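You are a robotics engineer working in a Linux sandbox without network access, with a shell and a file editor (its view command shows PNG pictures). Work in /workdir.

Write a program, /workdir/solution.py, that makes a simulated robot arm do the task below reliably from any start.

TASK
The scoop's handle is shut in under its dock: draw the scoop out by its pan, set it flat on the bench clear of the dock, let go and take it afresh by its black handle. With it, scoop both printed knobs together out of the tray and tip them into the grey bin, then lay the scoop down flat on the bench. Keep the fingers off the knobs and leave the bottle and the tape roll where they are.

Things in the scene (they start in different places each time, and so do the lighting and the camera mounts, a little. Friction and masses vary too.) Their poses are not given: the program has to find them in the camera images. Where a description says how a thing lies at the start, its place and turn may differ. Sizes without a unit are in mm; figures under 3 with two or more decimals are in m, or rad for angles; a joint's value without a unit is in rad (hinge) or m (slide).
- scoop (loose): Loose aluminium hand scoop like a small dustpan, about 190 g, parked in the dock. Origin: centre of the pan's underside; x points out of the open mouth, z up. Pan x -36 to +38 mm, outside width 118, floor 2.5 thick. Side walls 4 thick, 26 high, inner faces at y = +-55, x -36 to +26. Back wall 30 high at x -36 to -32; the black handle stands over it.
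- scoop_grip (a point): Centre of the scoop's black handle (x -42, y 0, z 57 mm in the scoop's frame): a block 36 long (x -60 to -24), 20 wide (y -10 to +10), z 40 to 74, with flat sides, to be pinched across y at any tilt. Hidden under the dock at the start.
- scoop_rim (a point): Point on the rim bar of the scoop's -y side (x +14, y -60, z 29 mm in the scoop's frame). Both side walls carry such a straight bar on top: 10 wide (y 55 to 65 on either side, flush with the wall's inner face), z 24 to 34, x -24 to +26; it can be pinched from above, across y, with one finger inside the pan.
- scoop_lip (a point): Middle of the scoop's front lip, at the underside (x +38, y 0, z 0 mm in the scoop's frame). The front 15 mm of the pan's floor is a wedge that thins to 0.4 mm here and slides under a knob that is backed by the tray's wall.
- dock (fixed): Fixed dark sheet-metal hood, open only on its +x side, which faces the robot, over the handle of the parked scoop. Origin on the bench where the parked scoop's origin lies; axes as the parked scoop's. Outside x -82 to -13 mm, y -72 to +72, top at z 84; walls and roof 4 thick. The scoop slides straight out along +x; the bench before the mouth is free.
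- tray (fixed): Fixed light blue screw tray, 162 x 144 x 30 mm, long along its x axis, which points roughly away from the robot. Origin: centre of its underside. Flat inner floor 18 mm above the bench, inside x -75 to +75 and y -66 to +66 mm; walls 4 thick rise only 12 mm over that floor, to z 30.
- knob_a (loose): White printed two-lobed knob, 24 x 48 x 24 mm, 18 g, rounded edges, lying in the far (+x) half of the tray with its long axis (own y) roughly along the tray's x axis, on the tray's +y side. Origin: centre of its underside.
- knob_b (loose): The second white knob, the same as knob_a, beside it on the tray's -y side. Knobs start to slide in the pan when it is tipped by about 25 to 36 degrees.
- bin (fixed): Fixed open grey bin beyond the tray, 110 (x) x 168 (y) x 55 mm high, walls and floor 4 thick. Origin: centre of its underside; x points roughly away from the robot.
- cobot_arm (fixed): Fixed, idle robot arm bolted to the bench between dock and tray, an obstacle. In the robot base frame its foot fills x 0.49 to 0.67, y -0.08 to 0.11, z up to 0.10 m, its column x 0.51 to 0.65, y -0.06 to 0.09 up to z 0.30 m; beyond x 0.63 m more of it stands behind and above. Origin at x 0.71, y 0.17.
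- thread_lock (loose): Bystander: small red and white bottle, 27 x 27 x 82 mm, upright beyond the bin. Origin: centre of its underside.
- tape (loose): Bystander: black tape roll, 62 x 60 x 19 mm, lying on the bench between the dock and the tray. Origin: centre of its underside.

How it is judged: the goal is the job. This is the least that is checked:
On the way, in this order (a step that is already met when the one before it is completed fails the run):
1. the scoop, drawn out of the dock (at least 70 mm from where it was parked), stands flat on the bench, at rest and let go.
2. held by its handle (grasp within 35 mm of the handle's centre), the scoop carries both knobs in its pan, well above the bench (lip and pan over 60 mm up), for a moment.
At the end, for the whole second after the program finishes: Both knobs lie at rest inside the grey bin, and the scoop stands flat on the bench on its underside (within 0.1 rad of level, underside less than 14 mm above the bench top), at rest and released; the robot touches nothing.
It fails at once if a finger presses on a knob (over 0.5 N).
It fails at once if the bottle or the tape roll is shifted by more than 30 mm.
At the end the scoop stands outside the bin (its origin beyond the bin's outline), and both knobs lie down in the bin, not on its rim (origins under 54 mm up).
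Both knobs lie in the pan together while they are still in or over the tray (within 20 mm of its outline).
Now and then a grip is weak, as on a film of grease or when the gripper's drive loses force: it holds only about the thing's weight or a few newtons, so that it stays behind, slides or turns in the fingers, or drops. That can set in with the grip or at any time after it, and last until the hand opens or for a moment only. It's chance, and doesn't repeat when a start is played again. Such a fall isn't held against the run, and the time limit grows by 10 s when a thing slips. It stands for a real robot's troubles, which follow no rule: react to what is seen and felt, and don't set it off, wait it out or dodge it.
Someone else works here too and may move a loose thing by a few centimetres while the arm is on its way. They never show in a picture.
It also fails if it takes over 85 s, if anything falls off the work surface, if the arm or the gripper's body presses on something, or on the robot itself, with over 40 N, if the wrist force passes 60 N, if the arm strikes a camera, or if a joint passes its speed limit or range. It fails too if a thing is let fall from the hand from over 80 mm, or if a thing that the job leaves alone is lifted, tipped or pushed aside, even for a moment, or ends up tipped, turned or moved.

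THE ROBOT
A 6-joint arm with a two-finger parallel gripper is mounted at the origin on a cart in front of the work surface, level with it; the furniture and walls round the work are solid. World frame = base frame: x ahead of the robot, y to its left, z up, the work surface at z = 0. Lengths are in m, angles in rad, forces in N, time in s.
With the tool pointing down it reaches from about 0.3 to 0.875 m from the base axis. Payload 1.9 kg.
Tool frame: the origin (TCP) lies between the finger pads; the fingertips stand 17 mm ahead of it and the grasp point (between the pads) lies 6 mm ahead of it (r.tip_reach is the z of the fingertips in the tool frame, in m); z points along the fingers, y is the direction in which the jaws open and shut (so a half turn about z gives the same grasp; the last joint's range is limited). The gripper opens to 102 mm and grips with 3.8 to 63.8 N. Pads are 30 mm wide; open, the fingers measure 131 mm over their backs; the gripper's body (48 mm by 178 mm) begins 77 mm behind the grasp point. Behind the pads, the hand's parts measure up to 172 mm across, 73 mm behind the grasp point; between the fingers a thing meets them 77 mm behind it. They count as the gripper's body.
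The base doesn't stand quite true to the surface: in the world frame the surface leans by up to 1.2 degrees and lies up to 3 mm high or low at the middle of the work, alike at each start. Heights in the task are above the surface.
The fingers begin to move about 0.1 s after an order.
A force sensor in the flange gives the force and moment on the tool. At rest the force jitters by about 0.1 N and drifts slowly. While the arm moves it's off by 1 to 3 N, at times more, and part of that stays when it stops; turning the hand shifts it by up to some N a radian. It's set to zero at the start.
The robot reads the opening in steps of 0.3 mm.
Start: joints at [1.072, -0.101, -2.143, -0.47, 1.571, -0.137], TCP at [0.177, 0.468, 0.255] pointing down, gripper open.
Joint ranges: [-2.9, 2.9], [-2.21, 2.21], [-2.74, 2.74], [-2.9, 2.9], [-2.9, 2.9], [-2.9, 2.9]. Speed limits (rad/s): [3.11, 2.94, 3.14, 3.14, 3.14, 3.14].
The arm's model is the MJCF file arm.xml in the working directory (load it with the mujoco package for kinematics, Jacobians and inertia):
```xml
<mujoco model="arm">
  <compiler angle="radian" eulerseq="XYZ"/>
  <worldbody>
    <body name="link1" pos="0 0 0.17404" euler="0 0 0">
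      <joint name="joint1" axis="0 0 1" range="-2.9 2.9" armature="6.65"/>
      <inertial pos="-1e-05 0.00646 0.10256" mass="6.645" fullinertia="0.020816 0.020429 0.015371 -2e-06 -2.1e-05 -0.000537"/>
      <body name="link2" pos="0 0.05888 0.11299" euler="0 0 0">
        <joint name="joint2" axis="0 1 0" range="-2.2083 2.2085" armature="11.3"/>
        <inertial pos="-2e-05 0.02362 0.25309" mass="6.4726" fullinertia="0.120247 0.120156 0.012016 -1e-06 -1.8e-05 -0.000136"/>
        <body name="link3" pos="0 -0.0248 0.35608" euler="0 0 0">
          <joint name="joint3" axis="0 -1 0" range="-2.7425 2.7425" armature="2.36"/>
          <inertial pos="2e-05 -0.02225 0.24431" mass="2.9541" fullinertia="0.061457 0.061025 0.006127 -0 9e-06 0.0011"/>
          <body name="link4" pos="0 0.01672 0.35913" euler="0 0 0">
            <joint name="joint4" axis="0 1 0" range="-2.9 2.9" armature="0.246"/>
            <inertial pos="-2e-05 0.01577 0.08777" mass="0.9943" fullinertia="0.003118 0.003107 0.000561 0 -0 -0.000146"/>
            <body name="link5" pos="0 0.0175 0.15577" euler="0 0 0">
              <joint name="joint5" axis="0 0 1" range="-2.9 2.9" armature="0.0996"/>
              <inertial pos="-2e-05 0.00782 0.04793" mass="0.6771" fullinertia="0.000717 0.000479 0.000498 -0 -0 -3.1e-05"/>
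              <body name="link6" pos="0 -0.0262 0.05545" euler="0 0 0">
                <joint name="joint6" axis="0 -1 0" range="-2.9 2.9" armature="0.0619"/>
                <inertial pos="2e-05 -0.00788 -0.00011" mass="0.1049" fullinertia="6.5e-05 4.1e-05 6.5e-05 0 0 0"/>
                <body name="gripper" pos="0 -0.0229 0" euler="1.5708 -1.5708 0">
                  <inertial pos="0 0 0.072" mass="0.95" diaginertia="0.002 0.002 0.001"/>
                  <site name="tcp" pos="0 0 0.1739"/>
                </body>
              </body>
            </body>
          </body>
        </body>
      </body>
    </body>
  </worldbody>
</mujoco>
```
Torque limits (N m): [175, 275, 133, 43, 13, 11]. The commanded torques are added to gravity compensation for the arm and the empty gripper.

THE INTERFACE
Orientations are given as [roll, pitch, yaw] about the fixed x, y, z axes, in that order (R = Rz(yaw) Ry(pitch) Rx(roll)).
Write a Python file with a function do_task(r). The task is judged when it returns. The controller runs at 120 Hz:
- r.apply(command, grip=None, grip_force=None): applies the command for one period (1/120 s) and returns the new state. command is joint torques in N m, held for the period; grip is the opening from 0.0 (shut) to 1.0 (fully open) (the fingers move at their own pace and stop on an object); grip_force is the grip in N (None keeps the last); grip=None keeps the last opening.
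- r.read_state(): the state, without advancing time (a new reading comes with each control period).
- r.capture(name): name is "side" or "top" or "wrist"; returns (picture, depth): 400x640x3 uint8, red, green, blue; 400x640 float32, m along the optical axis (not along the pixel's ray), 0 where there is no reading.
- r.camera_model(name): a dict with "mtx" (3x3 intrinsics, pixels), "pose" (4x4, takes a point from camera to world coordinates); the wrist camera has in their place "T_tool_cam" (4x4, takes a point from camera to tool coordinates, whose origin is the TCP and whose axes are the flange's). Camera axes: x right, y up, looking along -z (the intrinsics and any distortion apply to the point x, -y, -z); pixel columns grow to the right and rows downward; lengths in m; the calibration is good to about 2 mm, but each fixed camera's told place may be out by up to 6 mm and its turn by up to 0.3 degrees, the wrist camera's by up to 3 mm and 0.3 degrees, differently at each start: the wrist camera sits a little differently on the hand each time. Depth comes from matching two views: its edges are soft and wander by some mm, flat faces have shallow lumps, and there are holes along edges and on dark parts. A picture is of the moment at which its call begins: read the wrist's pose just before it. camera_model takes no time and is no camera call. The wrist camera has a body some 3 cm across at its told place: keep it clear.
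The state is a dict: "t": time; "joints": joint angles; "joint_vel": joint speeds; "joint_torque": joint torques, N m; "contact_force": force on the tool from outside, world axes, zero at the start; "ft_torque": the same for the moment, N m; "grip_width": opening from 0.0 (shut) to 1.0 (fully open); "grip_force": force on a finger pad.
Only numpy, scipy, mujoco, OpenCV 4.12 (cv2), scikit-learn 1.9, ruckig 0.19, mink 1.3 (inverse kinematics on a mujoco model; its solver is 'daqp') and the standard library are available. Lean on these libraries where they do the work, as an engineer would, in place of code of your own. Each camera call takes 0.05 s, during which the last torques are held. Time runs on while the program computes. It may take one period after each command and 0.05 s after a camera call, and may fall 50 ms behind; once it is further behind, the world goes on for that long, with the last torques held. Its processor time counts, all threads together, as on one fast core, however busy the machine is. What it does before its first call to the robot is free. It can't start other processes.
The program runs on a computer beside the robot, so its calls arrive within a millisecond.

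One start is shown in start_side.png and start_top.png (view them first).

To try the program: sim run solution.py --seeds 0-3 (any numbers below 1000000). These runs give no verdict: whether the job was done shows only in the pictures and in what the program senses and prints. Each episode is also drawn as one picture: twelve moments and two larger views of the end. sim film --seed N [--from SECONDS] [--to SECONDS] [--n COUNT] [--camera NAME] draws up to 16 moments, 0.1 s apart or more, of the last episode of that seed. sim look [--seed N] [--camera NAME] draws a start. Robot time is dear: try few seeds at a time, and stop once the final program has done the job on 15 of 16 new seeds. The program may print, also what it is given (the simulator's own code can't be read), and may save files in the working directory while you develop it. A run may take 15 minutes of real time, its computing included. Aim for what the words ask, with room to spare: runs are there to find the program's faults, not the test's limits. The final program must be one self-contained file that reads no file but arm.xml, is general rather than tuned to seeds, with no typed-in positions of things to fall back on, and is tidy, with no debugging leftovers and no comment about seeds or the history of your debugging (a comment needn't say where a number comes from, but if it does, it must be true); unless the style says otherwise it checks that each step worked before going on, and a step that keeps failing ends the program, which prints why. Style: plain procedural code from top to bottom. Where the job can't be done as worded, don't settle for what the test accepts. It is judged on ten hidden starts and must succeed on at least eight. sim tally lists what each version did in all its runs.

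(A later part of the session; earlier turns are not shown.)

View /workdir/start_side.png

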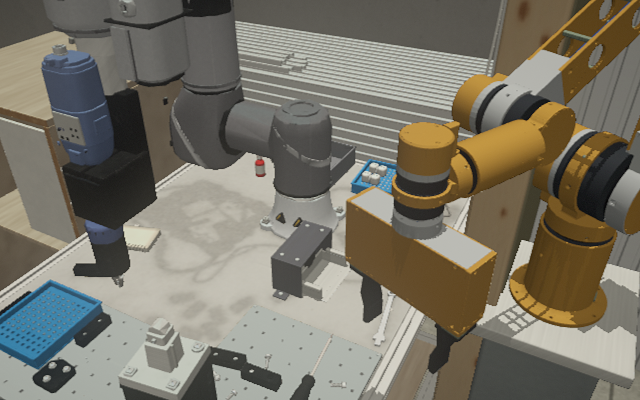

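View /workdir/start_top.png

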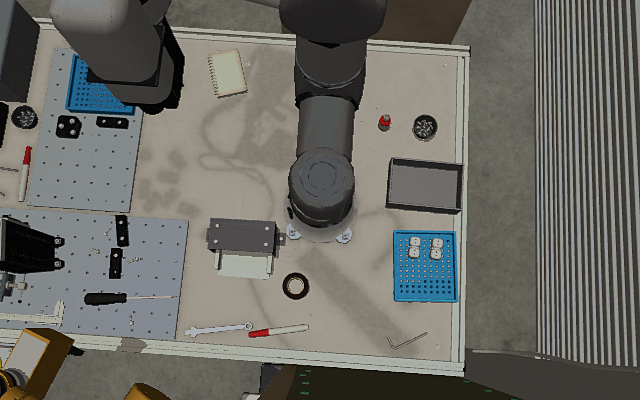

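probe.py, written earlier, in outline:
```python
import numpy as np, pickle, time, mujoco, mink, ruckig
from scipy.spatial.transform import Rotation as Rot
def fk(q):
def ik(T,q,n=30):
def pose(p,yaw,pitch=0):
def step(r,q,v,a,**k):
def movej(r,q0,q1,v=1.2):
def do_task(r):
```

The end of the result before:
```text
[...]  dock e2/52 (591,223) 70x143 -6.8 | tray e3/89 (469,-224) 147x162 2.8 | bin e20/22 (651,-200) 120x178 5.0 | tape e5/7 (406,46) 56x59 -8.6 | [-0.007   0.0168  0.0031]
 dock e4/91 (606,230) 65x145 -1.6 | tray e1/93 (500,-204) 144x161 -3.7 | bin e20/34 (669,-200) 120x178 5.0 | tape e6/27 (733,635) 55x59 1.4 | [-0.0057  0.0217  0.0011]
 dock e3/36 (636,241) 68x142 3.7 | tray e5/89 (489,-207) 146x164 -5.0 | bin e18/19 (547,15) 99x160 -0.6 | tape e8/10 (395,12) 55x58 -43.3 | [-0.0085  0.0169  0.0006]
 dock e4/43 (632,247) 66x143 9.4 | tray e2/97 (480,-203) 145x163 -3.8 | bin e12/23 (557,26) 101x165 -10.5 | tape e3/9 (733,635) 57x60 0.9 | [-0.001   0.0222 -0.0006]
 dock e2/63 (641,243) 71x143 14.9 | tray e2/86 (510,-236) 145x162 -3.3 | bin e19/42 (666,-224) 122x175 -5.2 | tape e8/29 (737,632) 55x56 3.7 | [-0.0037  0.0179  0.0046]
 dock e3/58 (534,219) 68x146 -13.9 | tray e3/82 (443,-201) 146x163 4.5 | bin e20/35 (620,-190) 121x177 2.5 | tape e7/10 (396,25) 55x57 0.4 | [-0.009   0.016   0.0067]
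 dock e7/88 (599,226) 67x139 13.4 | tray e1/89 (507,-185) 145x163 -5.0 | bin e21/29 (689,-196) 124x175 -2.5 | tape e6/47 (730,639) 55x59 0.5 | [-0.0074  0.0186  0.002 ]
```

```bash
cd /workdir; cat > v5.py <<'E'
exec(open('v.py').read().split('R=[]')[0])
from probe import ik,pose,fk
np.set_printoptions(precision=2,suppress=True,linewidth=170)
n,cm,T,im,dp=d['views'][1]
P=cloud(cm,dp,T);g=cv2.dilate(dp,np.ones((3,3)))-cv2.erode(dp,np.ones((3,3)));P=P[(dp>0)&(g<.03)&(P[...,2]>.1)]
print('lowest z, rows x, cols y from .1 step .03')
for x in np.arange(.6,.8,.02):
    print('%.2f'%x,np.array([ (lambda z: np.sort(z)[2] if len(z)>3 else 0)(P[(abs(P[:,0]-x)<.01)&(abs(P[:,1]-y)<.015),2]) for y in np.arange(.1,.5,.03)]))
q0=np.array([-.4,.5,-1.5,-.3,1.57,-.4])
for x in (.68,.70):
  for p in (.45,.55,.65,.75): T=pose([x,-.225,.13],0,p);q=ik(T,q0);print(x,p,q,np.abs(fk(q)-T).max().round(4))
# tray shape
n,cm,T,im,dp=d['views'][7];P=cloud(cm,dp,T);P[...,2]-=-.0093*(P[...,0]-.45)+.0196*P[...,1]+.0016
print((P[130,245:275,1]*1e3).round(1),(P[130,245:275,2]*1e3).round(1),im[130,245:275,2],sep='\n')
print((P[130,420:450,1]*1e3).round(1),(P[130,420:450,2]*1e3).round(1),im[130,420:450,2],sep='\n')
print((P[55:150,316,0]*1e3).round(0),(P[55:150,316,2]*1e3).round(0),sep='\n')
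cv2.imwrite('a.png',np.vstack([cv2.resize(im[50:170,240:450,::-1],None,fx=6,fy=6,interpolation=2),cv2.resize(d['views'][3][3][:120,190:400,::-1],None,fx=6,fy=6,interpolation=2)]))
E
python3 v5.py
```

View /workdir/a.png

```text
lowest z, rows x, cols y from .1 step .03
0.60 [0 0 0 0 0 0 0 0 0 0 0 0 0 0]
0.62 [0 0 0 0 0 0 0 0 0 0 0 0 0 0]
0.64 [0.   0.   0.   0.   0.   0.   0.48 0.47 0.47 0.56 0.   0.   0.   0.  ]
0.66 [0.   0.   0.   0.   0.   0.   0.   0.   0.47 0.47 0.   0.   0.   0.  ]
0.68 [0.   0.   0.   0.   0.   0.   0.   0.   0.   0.47 0.   0.   0.   0.  ]
0.70 [0.   0.   0.   0.   0.   0.   0.   0.   0.   0.47 0.   0.   0.   0.  ]
0.72 [0.   0.   0.   0.   0.   0.   0.   0.   0.22 0.22 0.22 0.23 0.   0.  ]
0.74 [0.   0.   0.   0.   0.   0.   0.   0.32 0.22 0.22 0.22 0.2  0.25 0.  ]
0.76 [0.   0.   0.   0.   0.   0.   0.   0.   0.31 0.31 0.11 0.1  0.12 0.  ]
0.78 [0.17 0.   0.   0.   0.   0.   0.   0.   0.31 0.31 0.32 0.15 0.1  0.  ]
0.80 [0.15 0.   0.   0.   0.   0.   0.   0.   0.   0.51 0.51 0.2  0.14 0.  ]
0.68 0.45 [-0.37  0.86 -1.    0.13  1.41 -0.33] 0.0
0.68 0.55 [-0.36  0.95 -0.82  0.33  1.39 -0.31] 0.0
0.68 0.65 [-0.35  1.07 -0.57  0.54  1.36 -0.28] 0.0
0.68 0.75 [-0.34  1.36 -0.01  0.92  1.34 -0.26] 0.0001
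0.7 0.45 [-0.36  0.92 -0.89  0.19  1.42 -0.32] 0.0
0.7 0.55 [-0.35  1.03 -0.67  0.4   1.39 -0.3 ] 0.0
0.7 0.65 [-0.34  1.2  -0.34  0.66  1.37 -0.28] 0.0
0.7 0.75 [-0.34  1.21 -0.32  0.76  1.34 -0.25] 0.0264
[-143.2 -144.1 -145.1 -145.7 -146.7 -147.6 -148.7 -149.4 -151.1 -153.5 -156.5 -157.9 -158.8 -159.5 -160.4 -161.3 -161.5 -161.1 -161.2 -161.9 -162.9 -164.  -164.8 -165.7
 -166.2 -167.2 -168.  -168.6 -169.4 -170.4]
[-0.7 -0.5  0.1 -1.1 -0.1 -0.2  1.   0.8  4.8 13.4 25.4 28.8 29.5 29.2 29.7 30.6 27.3 19.9 15.9 15.3 16.3 18.4 18.7 19.4 17.4 18.1 18.2 16.9 17.1 18.5]
[165 164 158 158 158 161 155 154 148 180 215 209 207 208 213 214 180  76  46  59 168 221 209 208 206 210 207 206 209 215]
[-287.9 -288.5 -289.4 -290.5 -291.4 -292.2 -293.1 -293.2 -292.8 -292.8 -292.9 -293.1 -293.9 -295.1 -295.7 -296.6 -297.3 -297.8 -300.4 -304.6 -309.  -312.7 -315.1 -316.8
 -317.8 -318.8 -319.1 -319.6 -319.3 -318.9]
[ 18.1  18.8  18.3  17.6  17.3  17.2  17.1  19.3  23.6  26.2  28.6  30.5  30.5  29.3  29.7  29.4  29.6  30.4  24.7  14.2   3.2  -5.6 -10.3 -12.6 -13.  -13.2 -11.5 -10.5
  -7.   -3.2]
[207 210 208 205 208 219 158  50  67  66  67  92 175 215 208 206 211 209 208 207 202 204 202 206 202 160  98 105 115  79]
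[571. 571. 570. 569. 566. 562. 554. 551. 550. 549. 548. 547. 547. 546. 546. 547. 546. 547. 547. 547. 546. 544. 544. 543. 541. 541. 541. 539. 538. 538. 535. 531. 527.
 525. 524. 522. 522. 521. 520. 520. 519. 519. 517. 517. 516. 515. 514. 513. 512. 512. 511. 510. 510. 509. 509. 507. 507. 507. 506. 506. 505. 504. 503. 503. 501. 500.
 500. 498. 497. 496. 496. 495. 494. 494. 493. 492. 491. 491. 490. 489. 488. 487. 487. 486. 485. 485. 484. 483. 483. 482. 482. 481. 480. 480. 480.]
[ 0. -0. -1. -0.  3. 10. 24. 30. 29. 29. 30. 31. 29. 29. 27. 24. 23. 19. 18. 16. 17. 18. 17. 17. 19. 18. 17. 19. 18. 18. 21. 29. 38. 41. 42. 43. 43. 42. 43. 42. 42. 41.
 42. 42. 42. 42. 43. 42. 44. 42. 42. 42. 42. 43. 41. 42. 41. 40. 38. 38. 37. 38. 38. 38. 40. 41. 40. 43. 43. 43. 42. 43. 43. 42. 42. 41. 42. 42. 42. 41. 42. 43. 43. 42.
 42. 42. 42. 42. 42. 41. 39. 39. 38. 35. 32.]
```

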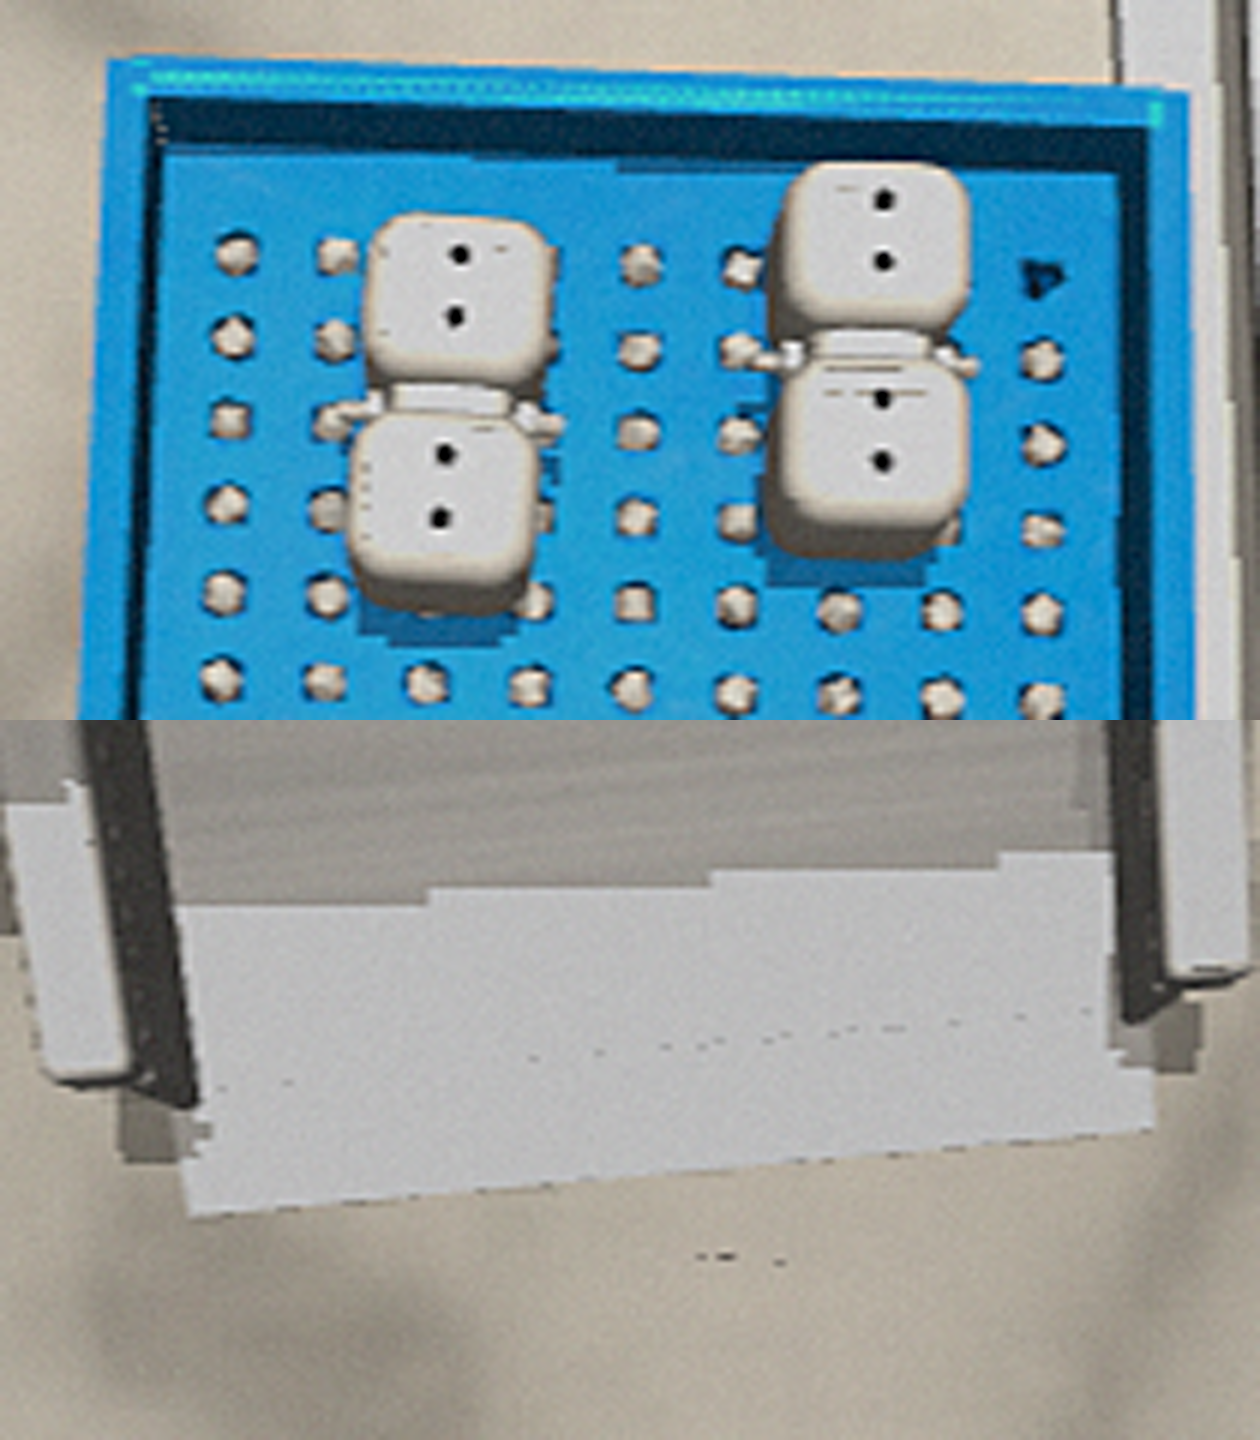

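```bash
cd /workdir; cat > solution.py <<'E'
"""Draw the scoop from its dock, scoop two knobs from the tray into the bin, lay the scoop down.

Poses are 4x4 matrices in the bench frame: the robot's base frame, levelled so that the bench top
is z = 0. The hand's pose is the tool frame turned half about x, so that a hand pointing straight
down has no rotation. Positive pitch is nose down. Lengths are in m, angles in rad.
"""
import itertools
from types import SimpleNamespace

import cv2
import mink
import mujoco
import numpy as np
import ruckig
from numpy.linalg import inv, norm
from scipy import ndimage
from scipy.interpolate import CubicSpline
from scipy.optimize import least_squares
from scipy.spatial.transform import Rotation

# Arm and gripper
DT = 1 / 120
BANDWIDTH = 30.0
DRY_FRICTION = np.array([2.4, 2.9, 1.7, 0.7, 0.18, 0.15])
VISCOUS_FRICTION = np.array([1.7, 1.0, 1.0, 0.35, 0.1, 0.1])
JAW_SPAN = 0.102
GRIP_FORCE = 60.0
GRASP_REACH = 0.006
FLIP = np.diag([1.0, -1.0, -1.0, 1.0])

# The things, from their descriptions. Boxes are (x0, x1, y0, y1, z0, z1).
SCOOP_BOXES = np.array([
    (-36, 26, -59, 59, 0, 2.5), (-36, -32, -59, 59, 0, 30), (-60, -24, -10, 10, 40, 74),
    (-36, 26, 55, 59, 0, 26), (-36, 26, -59, -55, 0, 26),
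    (-24, 26, 55, 65, 24, 34), (-24, 26, -65, -55, 24, 34)]) / 1000
SCOOP_TOPS = np.array(
    [(x, y, 34) for x in np.linspace(-20, 22, 8) for y in (-60, 60)]
    + [(x, y, 74) for x in (-55, -46, -38, -29) for y in (-5, 5)]
    + [(x, y, 2.5) for x in (-18, 0, 18, 32) for y in (-44, -15, 15, 44)]
    + [(-34, y, 29) for y in (-48, -36, -24, 24, 36, 48)]) / 1000
SCOOP_GAPS = np.array(
    [(x, y, 25) for x in (32, 38) for y in (-60, 60)]
    + [(x, y, 25) for x in (0, 20) for y in (-72, 72)]
    + [(-42, -17, 60), (-42, 17, 60), (-67, 0, 60), (-17, 0, 60)]) / 1000
SCOOP_RADIUS = 0.071
LIP_X, HEEL_X = 0.038, -0.036
DOCK_SIZE, DOCK_TOP = (0.069, 0.144), 0.084
TRAY_SIZE, TRAY_INSIDE, TRAY_FLOOR, TRAY_TOP = (0.162, 0.144), (0.075, 0.066), 0.018, 0.030
BIN_SIZE, BIN_TOP = (0.110, 0.168), 0.055
KNOB_AREA = 0.024 * 0.048
COBOT_FRONT, COBOT_SIDES = 0.49, (-0.08, 0.11)

# The plan
RIM_GRASP = (0.015, -0.060, 0.027)
HANDLE_GRASP = (-0.039, 0.0, 0.060)
LEAN = np.radians(15)            # the hand leans back on the handle, to have pitch left for tipping
REST_YAW = np.radians(150)       # a heading of the scoop that the last joint reaches with ease
CARRY_HEIGHT = 0.145
TRIES = 4

MODEL = mujoco.MjModel.from_xml_path("arm.xml")
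MODEL.jnt_range[:] += (0.03, -0.03)
DATA = mujoco.MjData(MODEL)
IK = mink.Configuration(MODEL)
IK_TASK = mink.FrameTask("tcp", "site", position_cost=1.0, orientation_cost=0.3)
IK_LIMITS = [mink.ConfigurationLimit(MODEL),
             mink.VelocityLimit(MODEL, {f"joint{i}": 2.7 for i in range(1, 7)})]

arm = SimpleNamespace()          # the robot and the state of its controller
job = SimpleNamespace()          # what is known of the scene


class Setback(Exception):
    """A step went wrong in a way that another try may mend."""


class GiveUp(Exception):
    """The job cannot go on."""


# ---------------------------------------------------------------- poses

def pose(x=0.0, y=0.0, z=0.0, roll=0.0, pitch=0.0, yaw=0.0):
    T = np.eye(4)
    T[:3, :3] = Rotation.from_euler("xyz", (roll, pitch, yaw)).as_matrix()
    T[:3, 3] = x, y, z
    return T


def unpose(T):
    """x, y, z, roll, pitch, yaw; the yaw is cut where the last joint cannot reach."""
    roll, pitch, yaw = Rotation.from_matrix(T[:3, :3]).as_euler("xyz")
    return np.array([*T[:3, 3], roll, pitch, yaw + 2 * np.pi * (yaw < -2.2)])


def apply(T, points):
    return points @ T[:3, :3].T + T[:3, 3]


def raised(T, dz):
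    return pose(z=dz) @ T


def inside(T, points, half_x, half_y):
    local = apply(inv(T), points)
    return (abs(local[..., 0]) < half_x) & (abs(local[..., 1]) < half_y)


def tilt(T):
    return np.arccos(min(T[2, 2], 1.0))


def hand_pose(q=None):
    DATA.qpos[:] = arm.state["joints"] if q is None else q
    mujoco.mj_kinematics(MODEL, DATA)
    T = np.eye(4)
    T[:3, :3], T[:3, 3] = DATA.site_xmat[0].reshape(3, 3), DATA.site_xpos[0]
    return inv(job.bench) @ T @ FLIP


# ---------------------------------------------------------------- control

def servo(q):
    """One period of computed-torque control towards the joint angles q."""
    state = arm.robot.read_state()
    speed = (q - arm.q) / DT
    arm.accel += 0.6 * (np.clip((speed - arm.speed) / DT, -15, 15) - arm.accel)
    error = arm.q - state["joints"]
    feedback = BANDWIDTH ** 2 * error + 1.6 * BANDWIDTH * ((speed + arm.speed) / 2 - state["joint_vel"])
    arm.integral = np.clip(arm.integral + 4 * BANDWIDTH ** 2 * error * DT, -8, 8)
    DATA.qpos[:], DATA.qvel[:] = state["joints"], state["joint_vel"]
    mujoco.mj_forward(MODEL, DATA)
    torque = np.zeros(6)
    mujoco.mj_mulM(MODEL, DATA, torque, arm.accel + feedback + arm.integral)
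    torque += DATA.qfrc_bias + DRY_FRICTION * np.tanh(speed / 0.01) + VISCOUS_FRICTION * speed
    arm.q, arm.speed = q, speed
    arm.state = arm.robot.apply(torque, grip=arm.jaw / JAW_SPAN, grip_force=GRIP_FORCE)
    arm.force += 0.25 * (arm.state["contact_force"] - arm.force)


def hold(seconds=DT):
    for _ in range(max(1, round(seconds / DT))):
        servo(arm.q)


def jaw_width():
    return arm.state["grip_width"] * JAW_SPAN


def set_jaw(width):
    """Open or shut the fingers and wait until they stand still."""
    arm.jaw = width
    hold(0.2)
    for _ in range(20):
        before = jaw_width()
        hold(0.07)
        if abs(jaw_width() - before) < 0.0005:
            break


def grip(thickness, name):
    set_jaw(0.0)
    if abs(jaw_width() - thickness) > 0.004:
        raise Setback(f"the fingers shut to {jaw_width() * 1000:.0f} mm, not on the {name}")
    arm.gripped = thickness


def release(width):
    arm.gripped = job.held = None
    set_jaw(width)


def solve_ik(hand, q):
    IK.update(q)
    IK_TASK.set_target(mink.SE3.from_matrix(job.bench @ hand @ FLIP))
    IK.integrate_inplace(mink.solve_ik(IK, [IK_TASK], DT, "daqp", damping=1e-6, limits=IK_LIMITS), DT)
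    return IK.q.copy()


def move(*goals, frame=np.eye(4), speed=0.35, spin=1.9, ramp=0.35, guard=25.0, press=None):
    """Take a frame fixed to the hand smoothly through the goals; False if a force stops it first.

    guard is the change of force that stops the move. press = (force at rest, load) keeps that
    load on the surface underneath by trimming the height.
    """
    knots = np.array([unpose(T) for T in (hand_pose(arm.q) @ frame, *goals)])
    steps = np.diff(knots, axis=0)
    times = np.maximum(norm(steps[:, :3], axis=1) / speed, norm(steps[:, 3:], axis=1) / spin) + 1e-4
    path = CubicSpline(np.r_[0, np.cumsum(times)], knots, bc_type="natural")
    clock, now, then = ruckig.Ruckig(1, DT), ruckig.InputParameter(1), ruckig.OutputParameter(1)
    now.target_position, now.max_velocity = [times.sum()], [1.0]
    now.max_acceleration, now.max_jerk = [1 / ramp], [8 / ramp]
    to_hand, start_force, trim = inv(frame), arm.force.copy(), 0.0
    stopped = lost = False
    result = ruckig.Result.Working
    while result == ruckig.Result.Working:
        result = clock.update(now, then)
        then.pass_to_input(now)
        if press:
            excess = arm.force[2] - press[0][2] - press[1]
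            trim = np.clip(trim + 0.0012 * excess * DT, -0.006, 0.006)
        hand = raised(pose(*path(then.new_position[0])), trim) @ to_hand
        servo(solve_ik(hand, arm.q))
        lost = arm.gripped is not None and jaw_width() < arm.gripped - 0.005
        if not stopped and (lost or norm(arm.force - start_force) > guard):
            stopped = True
            now.control_interface = ruckig.ControlInterface.Velocity
            now.max_acceleration, now.max_jerk = [max(10.0, 1 / ramp)], [300.0]
    if lost:
        raise Setback("the scoop slipped out of the fingers")
    return not stopped


def go(*goals, **options):
    """A move that is expected to meet nothing."""
    if not move(*goals, **options):
        raise Setback("the hand met something on its way")


def travel(goal):
    """Go to a hand pose, keeping in front of the idle arm when passing it."""
    a, b = unpose(hand_pose(arm.q)), unpose(goal)
    middle = np.mean(COBOT_SIDES)
    if (a[1] - middle) * (b[1] - middle) > 0 or min(abs(a[1] - middle), abs(b[1] - middle)) < 0.06:
        return go(goal)
    if a[0] > COBOT_FRONT:
        a[[0, 2, 3, 4]] = COBOT_FRONT - 0.05, max(a[2], CARRY_HEIGHT), 0.0, 0.0
        go(pose(*a))
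    via = pose(COBOT_FRONT - 0.115, middle, max(a[2], b[2], CARRY_HEIGHT), yaw=(a[5] + b[5]) / 2)
    if b[0] > COBOT_FRONT:
        return go(via, pose(COBOT_FRONT - 0.05, *b[1:]), goal)
    go(via, goal)


def rise(height):
    """Go straight up, if the hand is lower than height."""
    hand = hand_pose(arm.q)
    if hand[2, 3] < height:
        go(raised(hand, height - hand[2, 3]), speed=0.25, ramp=0.25)


def touch_down(depth, load=3.5):
    """Lower the hand until it feels the surface; gives the force that was felt in the air."""
    hold(0.1)
    in_air = arm.force.copy()
    move(raised(hand_pose(arm.q), -depth), speed=0.018, ramp=0.1, guard=load)
    return in_air


# ---------------------------------------------------------------- vision

def look(camera):
    """Points in the bench frame and their HSV colours, less the hand and the smears along edges."""
    hold(0.1)
    model, hand = arm.robot.camera_model(camera), hand_pose()
    picture, depth = arm.robot.capture(camera)
    K, window = model["mtx"], np.ones((3, 3))
    jump = cv2.dilate(depth, window) - cv2.erode(np.where(depth > 0, depth, np.float32(9)), window)
    rows, columns = np.nonzero((depth > 0) & (jump < (0.012 if camera == "wrist" else 0.06)))
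    rays = np.c_[(columns - K[0, 2]) / K[0, 0], (K[1, 2] - rows) / K[1, 1], -np.ones(len(rows))]
    points = rays * depth[rows, columns, None]
    colours = cv2.cvtColor(picture, cv2.COLOR_RGB2HSV)[rows, columns]
    if camera != "wrist":
        return apply(inv(job.bench) @ model["pose"], points), colours
    points = apply(FLIP @ model["T_tool_cam"], points)
    x, y, z = points.T
    keep = ~((z > 0.04) | ((z > -0.023) & (abs(x) < 0.023) & (abs(y) > jaw_width() / 2 - 0.002)))
    points = apply(hand, points[keep])
    hold()
    return points, colours[keep]


def is_blue(colours):
    return (abs(colours[:, 0] - 100.0) < 14) & (colours[:, 1] > 120)


def level_bench(points, band):
    """Fit the bench top among the points and level the bench frame on it; gives the correction."""
    near = points[(abs(points[:, 2]) < band) & (points[:, 0] > 0.27)][::12]
    A = np.c_[near[:, :2], np.ones(len(near))]
    keep = np.ones(len(near), bool)
    for _ in range(10):
        plane = np.linalg.lstsq(A[keep], near[keep, 2], rcond=None)[0]
        miss = near[:, 2] - A @ plane
        keep = abs(miss) < 1.8 * miss[keep].std() + 0.0004
    change = pose(z=plane[2], roll=plane[1], pitch=-plane[0])
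    job.bench = job.bench @ change
    hold()
    return inv(change)


def rasterise(xy, corner, cell, shape):
    """The cells that the points fall in, and which of the points are on the grid."""
    cells = np.floor((xy - corner) / cell).astype(int)
    on_grid = ((cells >= 0) & (cells < shape)).all(axis=-1)
    return tuple(cells[on_grid].T), on_grid


def find_rectangle(points, size, name):
    """The pose of the patch of points whose outline is most like size (along x, along y)."""
    grid = np.zeros((250, 250), np.uint8)
    cells, on_grid = rasterise(points[:, :2], (0.0, -0.5), 0.004, grid.shape)
    grid[cells] = 1
    labels = ndimage.label(grid, np.ones((3, 3)))[0][cells]
    best, least = None, 0.035
    for label in np.flatnonzero(np.bincount(labels) > 150):
        patch = points[on_grid][labels == label, :2].astype(np.float32)
        centre, _, angle = cv2.minAreaRect(patch)
        T = pose(*centre, yaw=np.radians((angle + 45) % 90 - 45))
        misfit = abs(np.ptp(patch @ T[:2, :2], axis=0) - size).sum()
        if misfit < least:
            best, least = T, misfit
    if best is None:
        raise Setback(f"the {name} is not to be seen")
    return best


def fit_rim(points, guess, half_x, half_y):
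    """Refine the pose of a rectangular rim from points on its top."""
    points = points[inside(guess, points, half_x + 0.02, half_y + 0.02)]
    points = points[::1 + len(points) // 800]
    if len(points) < 100:
        raise Setback("too little of a rim is in view")

    def misses(step):
        local = apply(inv(guess @ pose(step[0], step[1], yaw=step[2])), points)
        return np.maximum(abs(local[:, 0]) - half_x, abs(local[:, 1]) - half_y)

    step = least_squares(misses, np.zeros(3), loss="soft_l1", f_scale=0.003, x_scale=(1, 1, 10)).x
    hold()
    return guess @ pose(step[0], step[1], yaw=step[2])


def scoop_distance(points):
    """Signed distance from the scoop's surface, for points in its frame."""
    beyond = np.maximum(SCOOP_BOXES[:, ::2] - points[:, None], points[:, None] - SCOOP_BOXES[:, 1::2])
    return (norm(np.maximum(beyond, 0), axis=2) + np.minimum(beyond.max(axis=2), 0)).min(axis=1)


def match_scoop(heights, corner, cell, poses):
    """Score scoop poses against a height map, each at its best height; gives scores and lifts."""
    probes = np.r_[SCOOP_TOPS, SCOOP_GAPS]
    placed = probes @ poses[:, :3, :3].transpose(0, 2, 1) + poses[:, None, :3, 3]
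    cells = np.clip(((placed[..., :2] - corner) / cell).astype(int), 0, len(heights) - 1)
    above = heights[cells[..., 0], cells[..., 1]] - placed[..., 2]
    tops, gaps = np.split(above, [len(SCOOP_TOPS)], axis=1)
    unseen = np.resize([-1.0, 1.0], len(SCOOP_TOPS))
    lift = np.median(np.where(np.isnan(tops), unseen, tops), axis=1, keepdims=True)
    weight = np.where(SCOOP_TOPS[:, 2] > 0.01, 1.0, 0.4)
    agree = np.nan_to_num(np.clip(1 - ((tops - lift) / 0.007) ** 2, 0, 1)) - 0.7 * (tops - lift < -0.009)
    return (agree @ weight - 0.7 * (abs(gaps - lift - 0.008) < 0.012).sum(axis=1)) / weight.sum(), lift[:, 0]


def fit_scoop(points, guess):
    """Refine a scoop pose on the points near its surface."""
    points = points[inside(guess, points, 0.075, 0.08)]
    points = points[::1 + len(points) // 2500]
    for reach in (0.008, 0.004):
        local = apply(inv(guess), points)
        near = scoop_distance(local) < reach
        upper = local[near & (local[:, 2] > 0.009)]
        floor = local[near & (local[:, 2] < 0.009) & (abs(local[:, 0] + 0.002) < 0.024) & (abs(local[:, 1]) < 0.048)]
        local = np.r_[upper[::1 + len(upper) // 350], floor[::1 + len(floor) // 150]]
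        if len(local) < 30:
            break
        step = least_squares(lambda s: np.r_[scoop_distance(apply(inv(pose(*s)), local)), 0.3 * s[:3]],
                             np.zeros(6), loss="soft_l1", f_scale=0.001, x_scale=(1, 1, 1, 15, 15, 15),
                             max_nfev=8).x
        guess = guess @ pose(*step)
        hold()
    return guess


def find_scoop(points, colours, guess, pivot, spans):
    """The scoop's pose, searched round a guess: spans lists the trial x, y, roll, pitch and yaw
    about a pivot point of the scoop. None if nothing there looks like it."""
    points = points[~is_blue(colours) & (abs(points[:, :2] - guess[:2, 3]).max(axis=1) < 0.18)]
    points = points[~inside(job.dock, points, DOCK_SIZE[0] / 2 + 0.012, DOCK_SIZE[1] / 2 + 0.012)
                    | (points[:, 2] < 0.04)]
    corner, cell, heights = guess[:2, 3] - 0.18, 0.003, np.full((120, 120), np.nan)
    cells, on_grid = rasterise(points[:, :2], corner, cell, heights.shape)
    np.fmax.at(heights, cells, points[on_grid, 2])
    hold()
    trials = np.array(list(itertools.product(*spans)))
    poses = np.tile(np.eye(4), (len(trials), 1, 1))
    poses[:, :3, :3], poses[:, :2, 3] = Rotation.from_euler("xyz", trials[:, 2:]).as_matrix(), trials[:, :2]
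    poses = guess @ pose(*pivot) @ poses @ inv(pose(*pivot))
    scores = np.zeros(len(poses))
    for i in range(0, len(poses), 2000):
        scores[i:i + 2000], lift = match_scoop(heights, corner, cell, poses[i:i + 2000])
        poses[i:i + 2000, 2, 3] += lift
        hold()
    best = np.argsort(-scores)[:1 + len(poses) // 8000]
    fits = np.array([fit_scoop(points, T) for T in poses[best]])
    scores = match_scoop(heights, corner, cell, fits)[0]
    return fits[scores.argmax()] if scores.max() > 0.3 else None


def span(limit, step):
    return np.arange(-limit, limit + step / 2, step)


def see_lying_scoop(points, colours):
    """Find the scoop near where it was last: first lying level, then tipped as after a fall."""
    x, y, _, _, _, yaw = unpose(job.scoop)
    guess = pose(x, y, yaw=yaw)
    found = find_scoop(points, colours, guess, (0, 0, 0),
                       [span(0.054, 0.006), span(0.054, 0.006), [0], [0], span(0.5, 0.1)])
    if found is None:
        found = find_scoop(points, colours, guess, (0, 0, 0.03),
                           [span(0.072, 0.009), span(0.072, 0.009), span(0.2, 0.2),
                            (-1.0, -0.5, -0.25, 0, 0.25, 0.5, 0.75), span(0.6, 0.15)])
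    if found is None:
        raise Setback("the scoop is not to be seen")
    job.scoop = found


def see_held_scoop(points, colours):
    """Measure how the scoop sits in the hand; gives the angle it has turned by since the last look."""
    hand = hand_pose()
    found = find_scoop(points, colours, hand @ job.held, HANDLE_GRASP,
                       [span(0.021, 0.003), span(0.003, 0.003), [0], span(1.0, 0.05), [0]])
    if found is None:
        raise Setback("the scoop is not to be seen in the hand")
    before, job.held = job.held, inv(hand) @ found
    return abs(unpose(job.held)[4] - unpose(before)[4])


def knob_points(points, colours, frame, x_range, half_y, floor):
    """Points on the tops of knobs that lie on a floor, in that floor's frame."""
    local = apply(inv(frame), points[~is_blue(colours) & (colours[:, 2] > 60)])
    x, y, z = local.T
    return local[(x > x_range[0]) & (x < x_range[1]) & (abs(y) < half_y)
                 & (z > floor + 0.016) & (z < floor + 0.034)]


def count_knobs(local):
    """How many knobs' worth of area the points cover."""
    return len(np.unique(np.floor(local[:, :2] / 0.003) @ (1, 1000))) * 0.003 ** 2 / KNOB_AREA


def knobs_in_pan(points, colours):
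    return count_knobs(knob_points(points, colours, hand_pose() @ job.held, (-0.022, 0.060), 0.052, 0.002))


def free_spot(points):
    """A pose for the scoop on open bench before the dock, with room for the hand by the idle arm."""
    corner, cell, shape = np.array([0.2, -0.1]), 0.004, (130, 130)
    cells, on_grid = rasterise(points[:, :2], corner, cell, shape)
    total, count = np.zeros(shape), np.zeros(shape)
    np.add.at(total, cells, points[on_grid, 2])
    np.add.at(count, cells, 1)
    height = ndimage.uniform_filter(total, 3) / np.maximum(ndimage.uniform_filter(count, 3), 1e-6)
    room = ndimage.distance_transform_edt(abs(height) < 0.007) * cell
    xy = corner + (np.stack(np.indices(shape), axis=-1) + 0.5) * cell
    drawn = apply(inv(job.parked), np.dstack([xy, np.zeros(shape)]))
    merit = (np.minimum(room, SCOOP_RADIUS + 0.025) - 0.1 * norm(drawn, axis=2)
             - 0.5 * np.maximum(xy[..., 0] - (COBOT_FRONT - 0.075), 0))
    merit[drawn[..., 0] < 0.088] = -1
    return pose(*xy.reshape(-1, 2)[merit.argmax()], yaw=REST_YAW)


# ---------------------------------------------------------------- the steps

def survey():
    """Find the bench top, the dock, the tray and the bin with the overhead camera."""
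    points, colours = look("top")
    middle = (abs(points[:, 1]) < 0.3) & (points[:, 0] < 0.8)
    points = apply(level_bench(points[middle], 0.02), points)
    z = points[:, 2]
    job.dock = find_rectangle(points[abs(z - DOCK_TOP) < 0.012], DOCK_SIZE, "dock")
    job.tray = find_rectangle(points[is_blue(colours) & (z > 0.008) & (z < 0.04)], TRAY_SIZE, "tray")
    hold()
    rim = points[(z > 0.032) & (z < 0.07)]
    rim = rim[inside(job.tray @ pose(x=0.2), rim, 0.125, 0.15) & (rim[:, 1] < COBOT_SIDES[0])]
    job.bin = fit_rim(rim, find_rectangle(rim, np.add(BIN_SIZE, 0.008), "bin"),
                      BIN_SIZE[0] / 2 - 0.002, BIN_SIZE[1] / 2 - 0.002)
    job.tray_from_above, job.bin_from_above = job.tray, job.bin
    job.parked = job.scoop = job.dock @ pose(x=-0.0475, yaw=np.pi)
    job.rest = free_spot(points)


def rim_grasp(scoop):
    return scoop @ pose(*RIM_GRASP, yaw=np.pi) @ pose(z=GRASP_REACH)


def handle_grasp(scoop):
    """The hand's pose on the handle; it leans back by LEAN as far as a tipped scoop allows."""
    pitch = unpose(scoop)[4]
    lean = pitch - np.clip(pitch - LEAN, -0.35, 0.5)
    return scoop @ pose(*HANDLE_GRASP, pitch=-lean) @ pose(z=GRASP_REACH)


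def drawn_out():
    """Whether the scoop is clear of the dock, with a heading at which its handle can be taken."""
    return ((inv(job.parked) @ job.scoop)[0, 3] > 0.075 or norm((job.scoop - job.parked)[:2, 3]) > 0.15) \
        and unpose(job.scoop)[5] < REST_YAW + 0.3


def close_in(grasp_of):
    """Hover over a grasp until the scoop is seen to be where it was thought to be, then go down."""
    for _ in range(TRIES):
        grasp = grasp_of(job.scoop)
        go(raised(grasp, 0.055))
        see_lying_scoop(*look("wrist"))
        if norm((grasp_of(job.scoop) - grasp)[:3, 3]) < 0.008:
            return go(grasp_of(job.scoop), speed=0.1, ramp=0.2, guard=10.0)
    raise Setback("the scoop does not stay in one place")


def draw_out():
    """Pinch the rim, draw the scoop out of the dock to its resting spot and let it go."""
    arm.jaw = 0.09
    x, y, _, _, _, yaw = unpose(job.scoop @ pose(0.085, -0.025, yaw=np.pi))
    travel(pose(x, y, 0.13, yaw=yaw - 2 * np.pi * (yaw > np.pi)))
    points, colours = look("wrist")
    see_lying_scoop(apply(level_bench(points, 0.009), points), colours)
    if not drawn_out():
        arm.jaw = 0.05
        grasp = rim_grasp(job.scoop)
        go(raised(grasp, 0.085))
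        go(grasp, speed=0.12, ramp=0.2, guard=10.0)
        grip(0.010, "rim")
        frame = inv(grasp) @ job.scoop
        try:
            go(raised(job.scoop @ pose(x=0.045), 0.0015), frame=frame, speed=0.1, ramp=0.2, guard=20.0)
            go(raised(job.rest, job.scoop[2, 3] + 0.0015), frame=frame, speed=0.15, spin=0.9, guard=20.0)
            touch_down(0.003, load=3.0)
        finally:
            job.scoop = hand_pose() @ frame
        release(0.05)
    rise(0.115)
    arm.jaw = 0.07
    x, y, _, _, _, yaw = unpose(job.scoop)
    go(pose(x, y, 0.14, yaw=min(yaw, REST_YAW)) @ pose(x=-0.03), spin=2.3)
    see_lying_scoop(*look("wrist"))
    if not drawn_out() or tilt(job.scoop) > 0.1:
        raise Setback("the scoop does not stand flat and clear of the dock")


def take_handle():
    """Take the lying scoop by its handle and lift it."""
    arm.jaw = 0.07
    close_in(handle_grasp)
    grip(0.020, "handle")
    job.held = inv(hand_pose()) @ job.scoop
    go(raised(hand_pose(arm.q), 0.025), speed=0.12, ramp=0.2)
    check_grip()


def check_grip(allowed=0.1):
    """Look at the scoop in the hand; gives the view."""
    view = look("wrist")
    if see_held_scoop(*view) > allowed:
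        raise Setback("the scoop turned in the fingers")
    return view


def lip_frame():
    return job.held @ pose(x=LIP_X)


def see_tray():
    """Hover over the tray and refine its pose and the bin's; gives the knobs in the tray and pan."""
    travel(job.tray @ pose(x=-0.055, z=0.17))
    points, colours = check_grip()
    blue = points[is_blue(colours) & inside(job.tray, points, 0.1, 0.095)]
    floor = np.median(blue[inside(job.tray, blue, 0.06, 0.05), 2])
    tray = fit_rim(blue[blue[:, 2] > floor + 0.009], job.tray, TRAY_INSIDE[0] + 0.003, TRAY_INSIDE[1] + 0.003)
    job.tray = raised(tray, floor - TRAY_FLOOR - tray[2, 3])
    job.bin = pose(*(job.tray - job.tray_from_above)[:3, 3]) @ job.bin_from_above
    return (knob_points(points, colours, job.tray, (-TRAY_INSIDE[0], TRAY_INSIDE[0]), TRAY_INSIDE[1], TRAY_FLOOR),
            knobs_in_pan(points, colours))


def scoop_up(knobs, all_seen):
    """Set the lip on the tray's floor before the knobs and slide it under them to the far wall."""
    lip, floor = lip_frame(), job.tray @ pose(z=TRAY_FLOOR)
    start = np.clip(np.percentile(knobs[:, 0], 1) - 0.011, -0.045, 0.012) if all_seen else -0.045
    side = np.clip(np.percentile(knobs[:, 1], (1, 99)).mean(), -0.003, 0.003) if len(knobs) else 0.0
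    steep = np.arctan2(TRAY_TOP - TRAY_FLOOR + 0.004, min(start + TRAY_INSIDE[0], LIP_X - HEEL_X))
    shallow = np.radians(6)
    go(floor @ pose(start, side, 0.03, pitch=steep), floor @ pose(start, side, 0.006, pitch=steep),
       frame=lip, speed=0.2, guard=10.0)
    in_air = touch_down(0.014)
    height = (inv(floor) @ hand_pose(arm.q) @ lip)[2, 3]
    if height > 0.005:
        raise Setback("the lip came down on something in the tray")
    slide = dict(frame=lip, speed=0.05, spin=0.5, ramp=0.2, guard=14.0, press=(in_air, 3.0))
    if start < 0.005:
        move(floor @ pose(0.008, side, height, pitch=min(steep, 0.22)), **slide)
    move(floor @ pose(0.025, side, height, pitch=shallow),
         floor @ pose(0.05, side, height, pitch=shallow),
         floor @ pose(TRAY_INSIDE[0] - 0.001, side, height, pitch=shallow), **slide)
    end = (inv(floor) @ hand_pose(arm.q) @ lip)[0, 3] - 0.003
    go(floor @ pose(end, side, height + 0.014, pitch=-0.12), frame=lip, speed=0.05, spin=0.5, ramp=0.25)
    go(floor @ pose(end, side, 0.07, pitch=-0.14), frame=lip, speed=0.15)


def tip_into_bin():
    """Carry the knobs over the bin, tip the pan with its lip down inside, and come back out."""
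    lip = lip_frame()
    over = job.bin @ pose(-0.010, 0, BIN_TOP + 0.033, pitch=-0.14)
    go(over, frame=lip, speed=0.22)
    check_grip()
    lip = lip_frame()
    go(job.bin @ pose(-0.012, 0, 0.05, pitch=0.45), job.bin @ pose(-0.014, 0, 0.038, pitch=0.85),
       frame=lip, speed=0.1, spin=0.9, guard=12.0)
    hold(0.4)
    go(job.bin @ pose(-0.020, 0, 0.07, pitch=0.8), job.bin @ pose(-0.020, 0, 0.095, pitch=0.4),
       frame=lip, speed=0.15, spin=1.2, guard=12.0)


def knobs_in_bin():
    points, colours = look("top")
    return count_knobs(knob_points(points, colours, job.bin_from_above, (-0.045, 0.045), 0.074, 0.002))


def lay_down():
    """Stand the scoop flat on its resting spot and let go."""
    hand = job.rest @ inv(job.held)
    travel(pose(*hand[:2, 3], CARRY_HEIGHT, yaw=REST_YAW))
    check_grip(allowed=np.inf)
    go(raised(job.rest, 0.03), raised(job.rest, 0.006), frame=job.held, speed=0.2, spin=1.0, guard=10.0)
    touch_down(0.015)
    job.scoop = hand_pose() @ job.held
    release(0.07)
    rise(0.13)
    see_lying_scoop(*look("wrist"))


def do_task(r):
    state = r.read_state()
    arm.__dict__.update(robot=r, state=state, q=state["joints"].copy(), speed=np.zeros(6), accel=np.zeros(6),
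                        integral=np.zeros(6), force=np.zeros(3), jaw=JAW_SPAN, gripped=None)
    job.__dict__.update(bench=np.eye(4), held=None)
    try:
        survey()
        draw_out()
        take_handle()
        rise(CARRY_HEIGHT - 0.01)
        knobs, in_pan = see_tray()
        print(count_knobs(knobs), in_pan)
        scoop_up(knobs, count_knobs(knobs) > 1.7)
        print(knobs_in_pan(*check_grip(0.3)))
        tip_into_bin()
        print(knobs_in_pan(*check_grip(0.3)))
        lay_down()
        print(knobs_in_bin())
    except Setback as e:
        print(e)
E
cat > hooks.py <<'E'

# ======== dev hooks
import pickle as _pk, time as _tm
np.set_printoptions(precision=1,suppress=True,linewidth=170)
_L=[];_V=[]
def _f(T):
    if T is None: return None
    u=unpose(T);return np.r_[u[:3]*1e3,np.degrees(u[3:])]
def _t(): return '%5.1f'%arm.state['t']
_servo=servo
def servo(q):
    _servo(q);s=arm.state;_L.append(np.r_[s['t'],arm.q-arm.speed*0,s['joints'],s['contact_force'],s['ft_torque'],jaw_width(),s['grip_force'],s['joint_vel']])
def _wrap(n,after=None):
    f=globals()[n]
    def g(*a,**k):
        t=arm.state['t']
        try: o=f(*a,**k)
        except Setback as e:
            if not hasattr(e,'s'): e.s=1;print(_t(),'!!',n,e)
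            raise
        if after: print(_t(),'(%.2f)'%(arm.state['t']-t),n,*after(o))
        return o
    globals()[n]=g
_ms=match_scoop;_sc=[0]
def match_scoop(*a):
    o=_ms(*a);_sc[0]=round(o[0].max(),2);return o
_wrap('survey',lambda o:(_f(job.parked),_f(job.tray),_f(job.bin),_f(job.rest)))
_wrap('see_lying_scoop',lambda o:(_f(job.scoop),_sc[0]))
_wrap('see_held_scoop',lambda o:(_f(job.held),_sc[0]))
_wrap('see_tray',lambda o:(_f(job.tray),))
_wrap('touch_down',lambda o:(_f(hand_pose()@job.held) if job.held is not None else '',))
_wrap('count_knobs',lambda o:(round(o,2),))
for _n in ['draw_out','take_handle','scoop_up','tip_into_bin','lay_down']: _wrap(_n,lambda o:())
_mv=move
def move(*a,**k):
    o=_mv(*a,**k)
    if not o and k.get('guard',25)>5: print(_t(),'guard stop',k.get('guard'),_f(inv(job.tray)@hand_pose()@lip_frame()) if job.held is not None else _f(hand_pose()))
    return o
_do=do_task
class _R:
    def __init__(s,r): s.r=r
    def __getattr__(s,n): return getattr(s.r,n)
    def capture(s,n):
        o=s.r.capture(n);_V.append(dict(t=arm.state['t'],cam=n,cm=s.r.camera_model(n),im=o[0],dp=o[1],state=arm.state,job=dict(job.__dict__)));return o
def do_task(r):
    try: _do(_R(r))
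    finally:
        L=np.array(_L);print('max|q|',abs(L[:,7:13]).max(0).round(2).tolist(),'maxgap',np.diff(L[:,0]).max().round(2))
        _pk.dump(dict(L=L,V=_V),open('data/run_%d.pkl'%_tm.time_ns(),'wb'))
E
cat > dev.sh <<'E'
cat solution.py hooks.py $2 > dev.py; sim run dev.py --seeds $1
E
bash dev.sh 0-0
```

```text
seed 0: ran (32.79 s, 0.1 s of it while the program computed)
  peaks (forces smoothed over 0.04 s; joint_speed as a share of its limit): {'wrist_N': 22.47, 'joint_speed': 0.77}
  printed:
      0.2 (0.17) survey [588.6 242.5   0.    0.    0.  174.5] [ 494.9 -236.6    0.     0.     0.    -5.5] [ 686.8 -212.2    0.     0.     0.     2.3] [414. 230.   0.   0.   0. 150.]
      2.0 (0.04) see_lying_scoop [580.  247.4   0.3  -0.   -0.  172.9] 0.56
      6.7 (0.44) touch_down 
      9.9 (0.04) see_lying_scoop [416.3 229.    0.4   0.4  -0.1 150.1] 0.99
      9.9 (9.72) draw_out
     10.7 (0.04) see_lying_scoop [416.4 228.9  -0.1   0.3  -0.2 150.3] 0.95
     12.7 (0.03) see_held_scoop [ 22.   -0.1 -74.1   0.1  15.3  -0.4] 0.94
     12.7 (2.82) take_handle
     15.4 (0.03) see_held_scoop [ 21.8   0.1 -73.9   0.1  15.2  -0.2] 0.95
     15.4 (0.00) count_knobs 0.0
     15.4 (2.13) see_tray [ 488.7 -235.     1.7    0.     0.    -5.5]
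     15.4 (0.00) count_knobs 1.98
    1.9765625 0.0
     15.4 (0.00) count_knobs 1.98
     16.9 (0.71) touch_down [ 453.7 -233.5   27.7   -0.2   11.9   -5.6]
     20.8 (5.35) scoop_up
     20.9 (0.03) see_held_scoop [ 22.1   0.  -74.1   0.1  15.1  -0. ] 0.92
     20.9 (0.00) count_knobs 2.07
    2.0703125
     22.1 (0.03) see_held_scoop [ 21.9  -0.1 -74.   -0.1  15.2  -0.2] 0.91
     25.2 (4.21) tip_into_bin
     25.4 (0.03) see_held_scoop [ 22.2   0.2 -73.9   0.2  15.3  -0.1] 0.91
     25.4 (0.00) count_knobs 0.0
    0.0
     28.4 (0.08) see_held_scoop [ 22.2   0.2 -74.1   0.3  15.1   0. ] 0.97
     30.0 (0.69) touch_down [415.6 230.6  -0.3  -0.1   0.2 149.7]
     31.3 (0.09) see_lying_scoop [415.5 230.   -0.1   0.3  -0.1 150.4] 0.95
     31.3 (5.99) lay_down
     31.4 (0.00) count_knobs 2.35
    2.3515625
    max|q| [1.07, 0.92, 2.59, 1.74, 1.8, 2.44] maxgap 0.06
seed 0 drawn, picture: /workdir/pics/film_19_0.png
1 run
```

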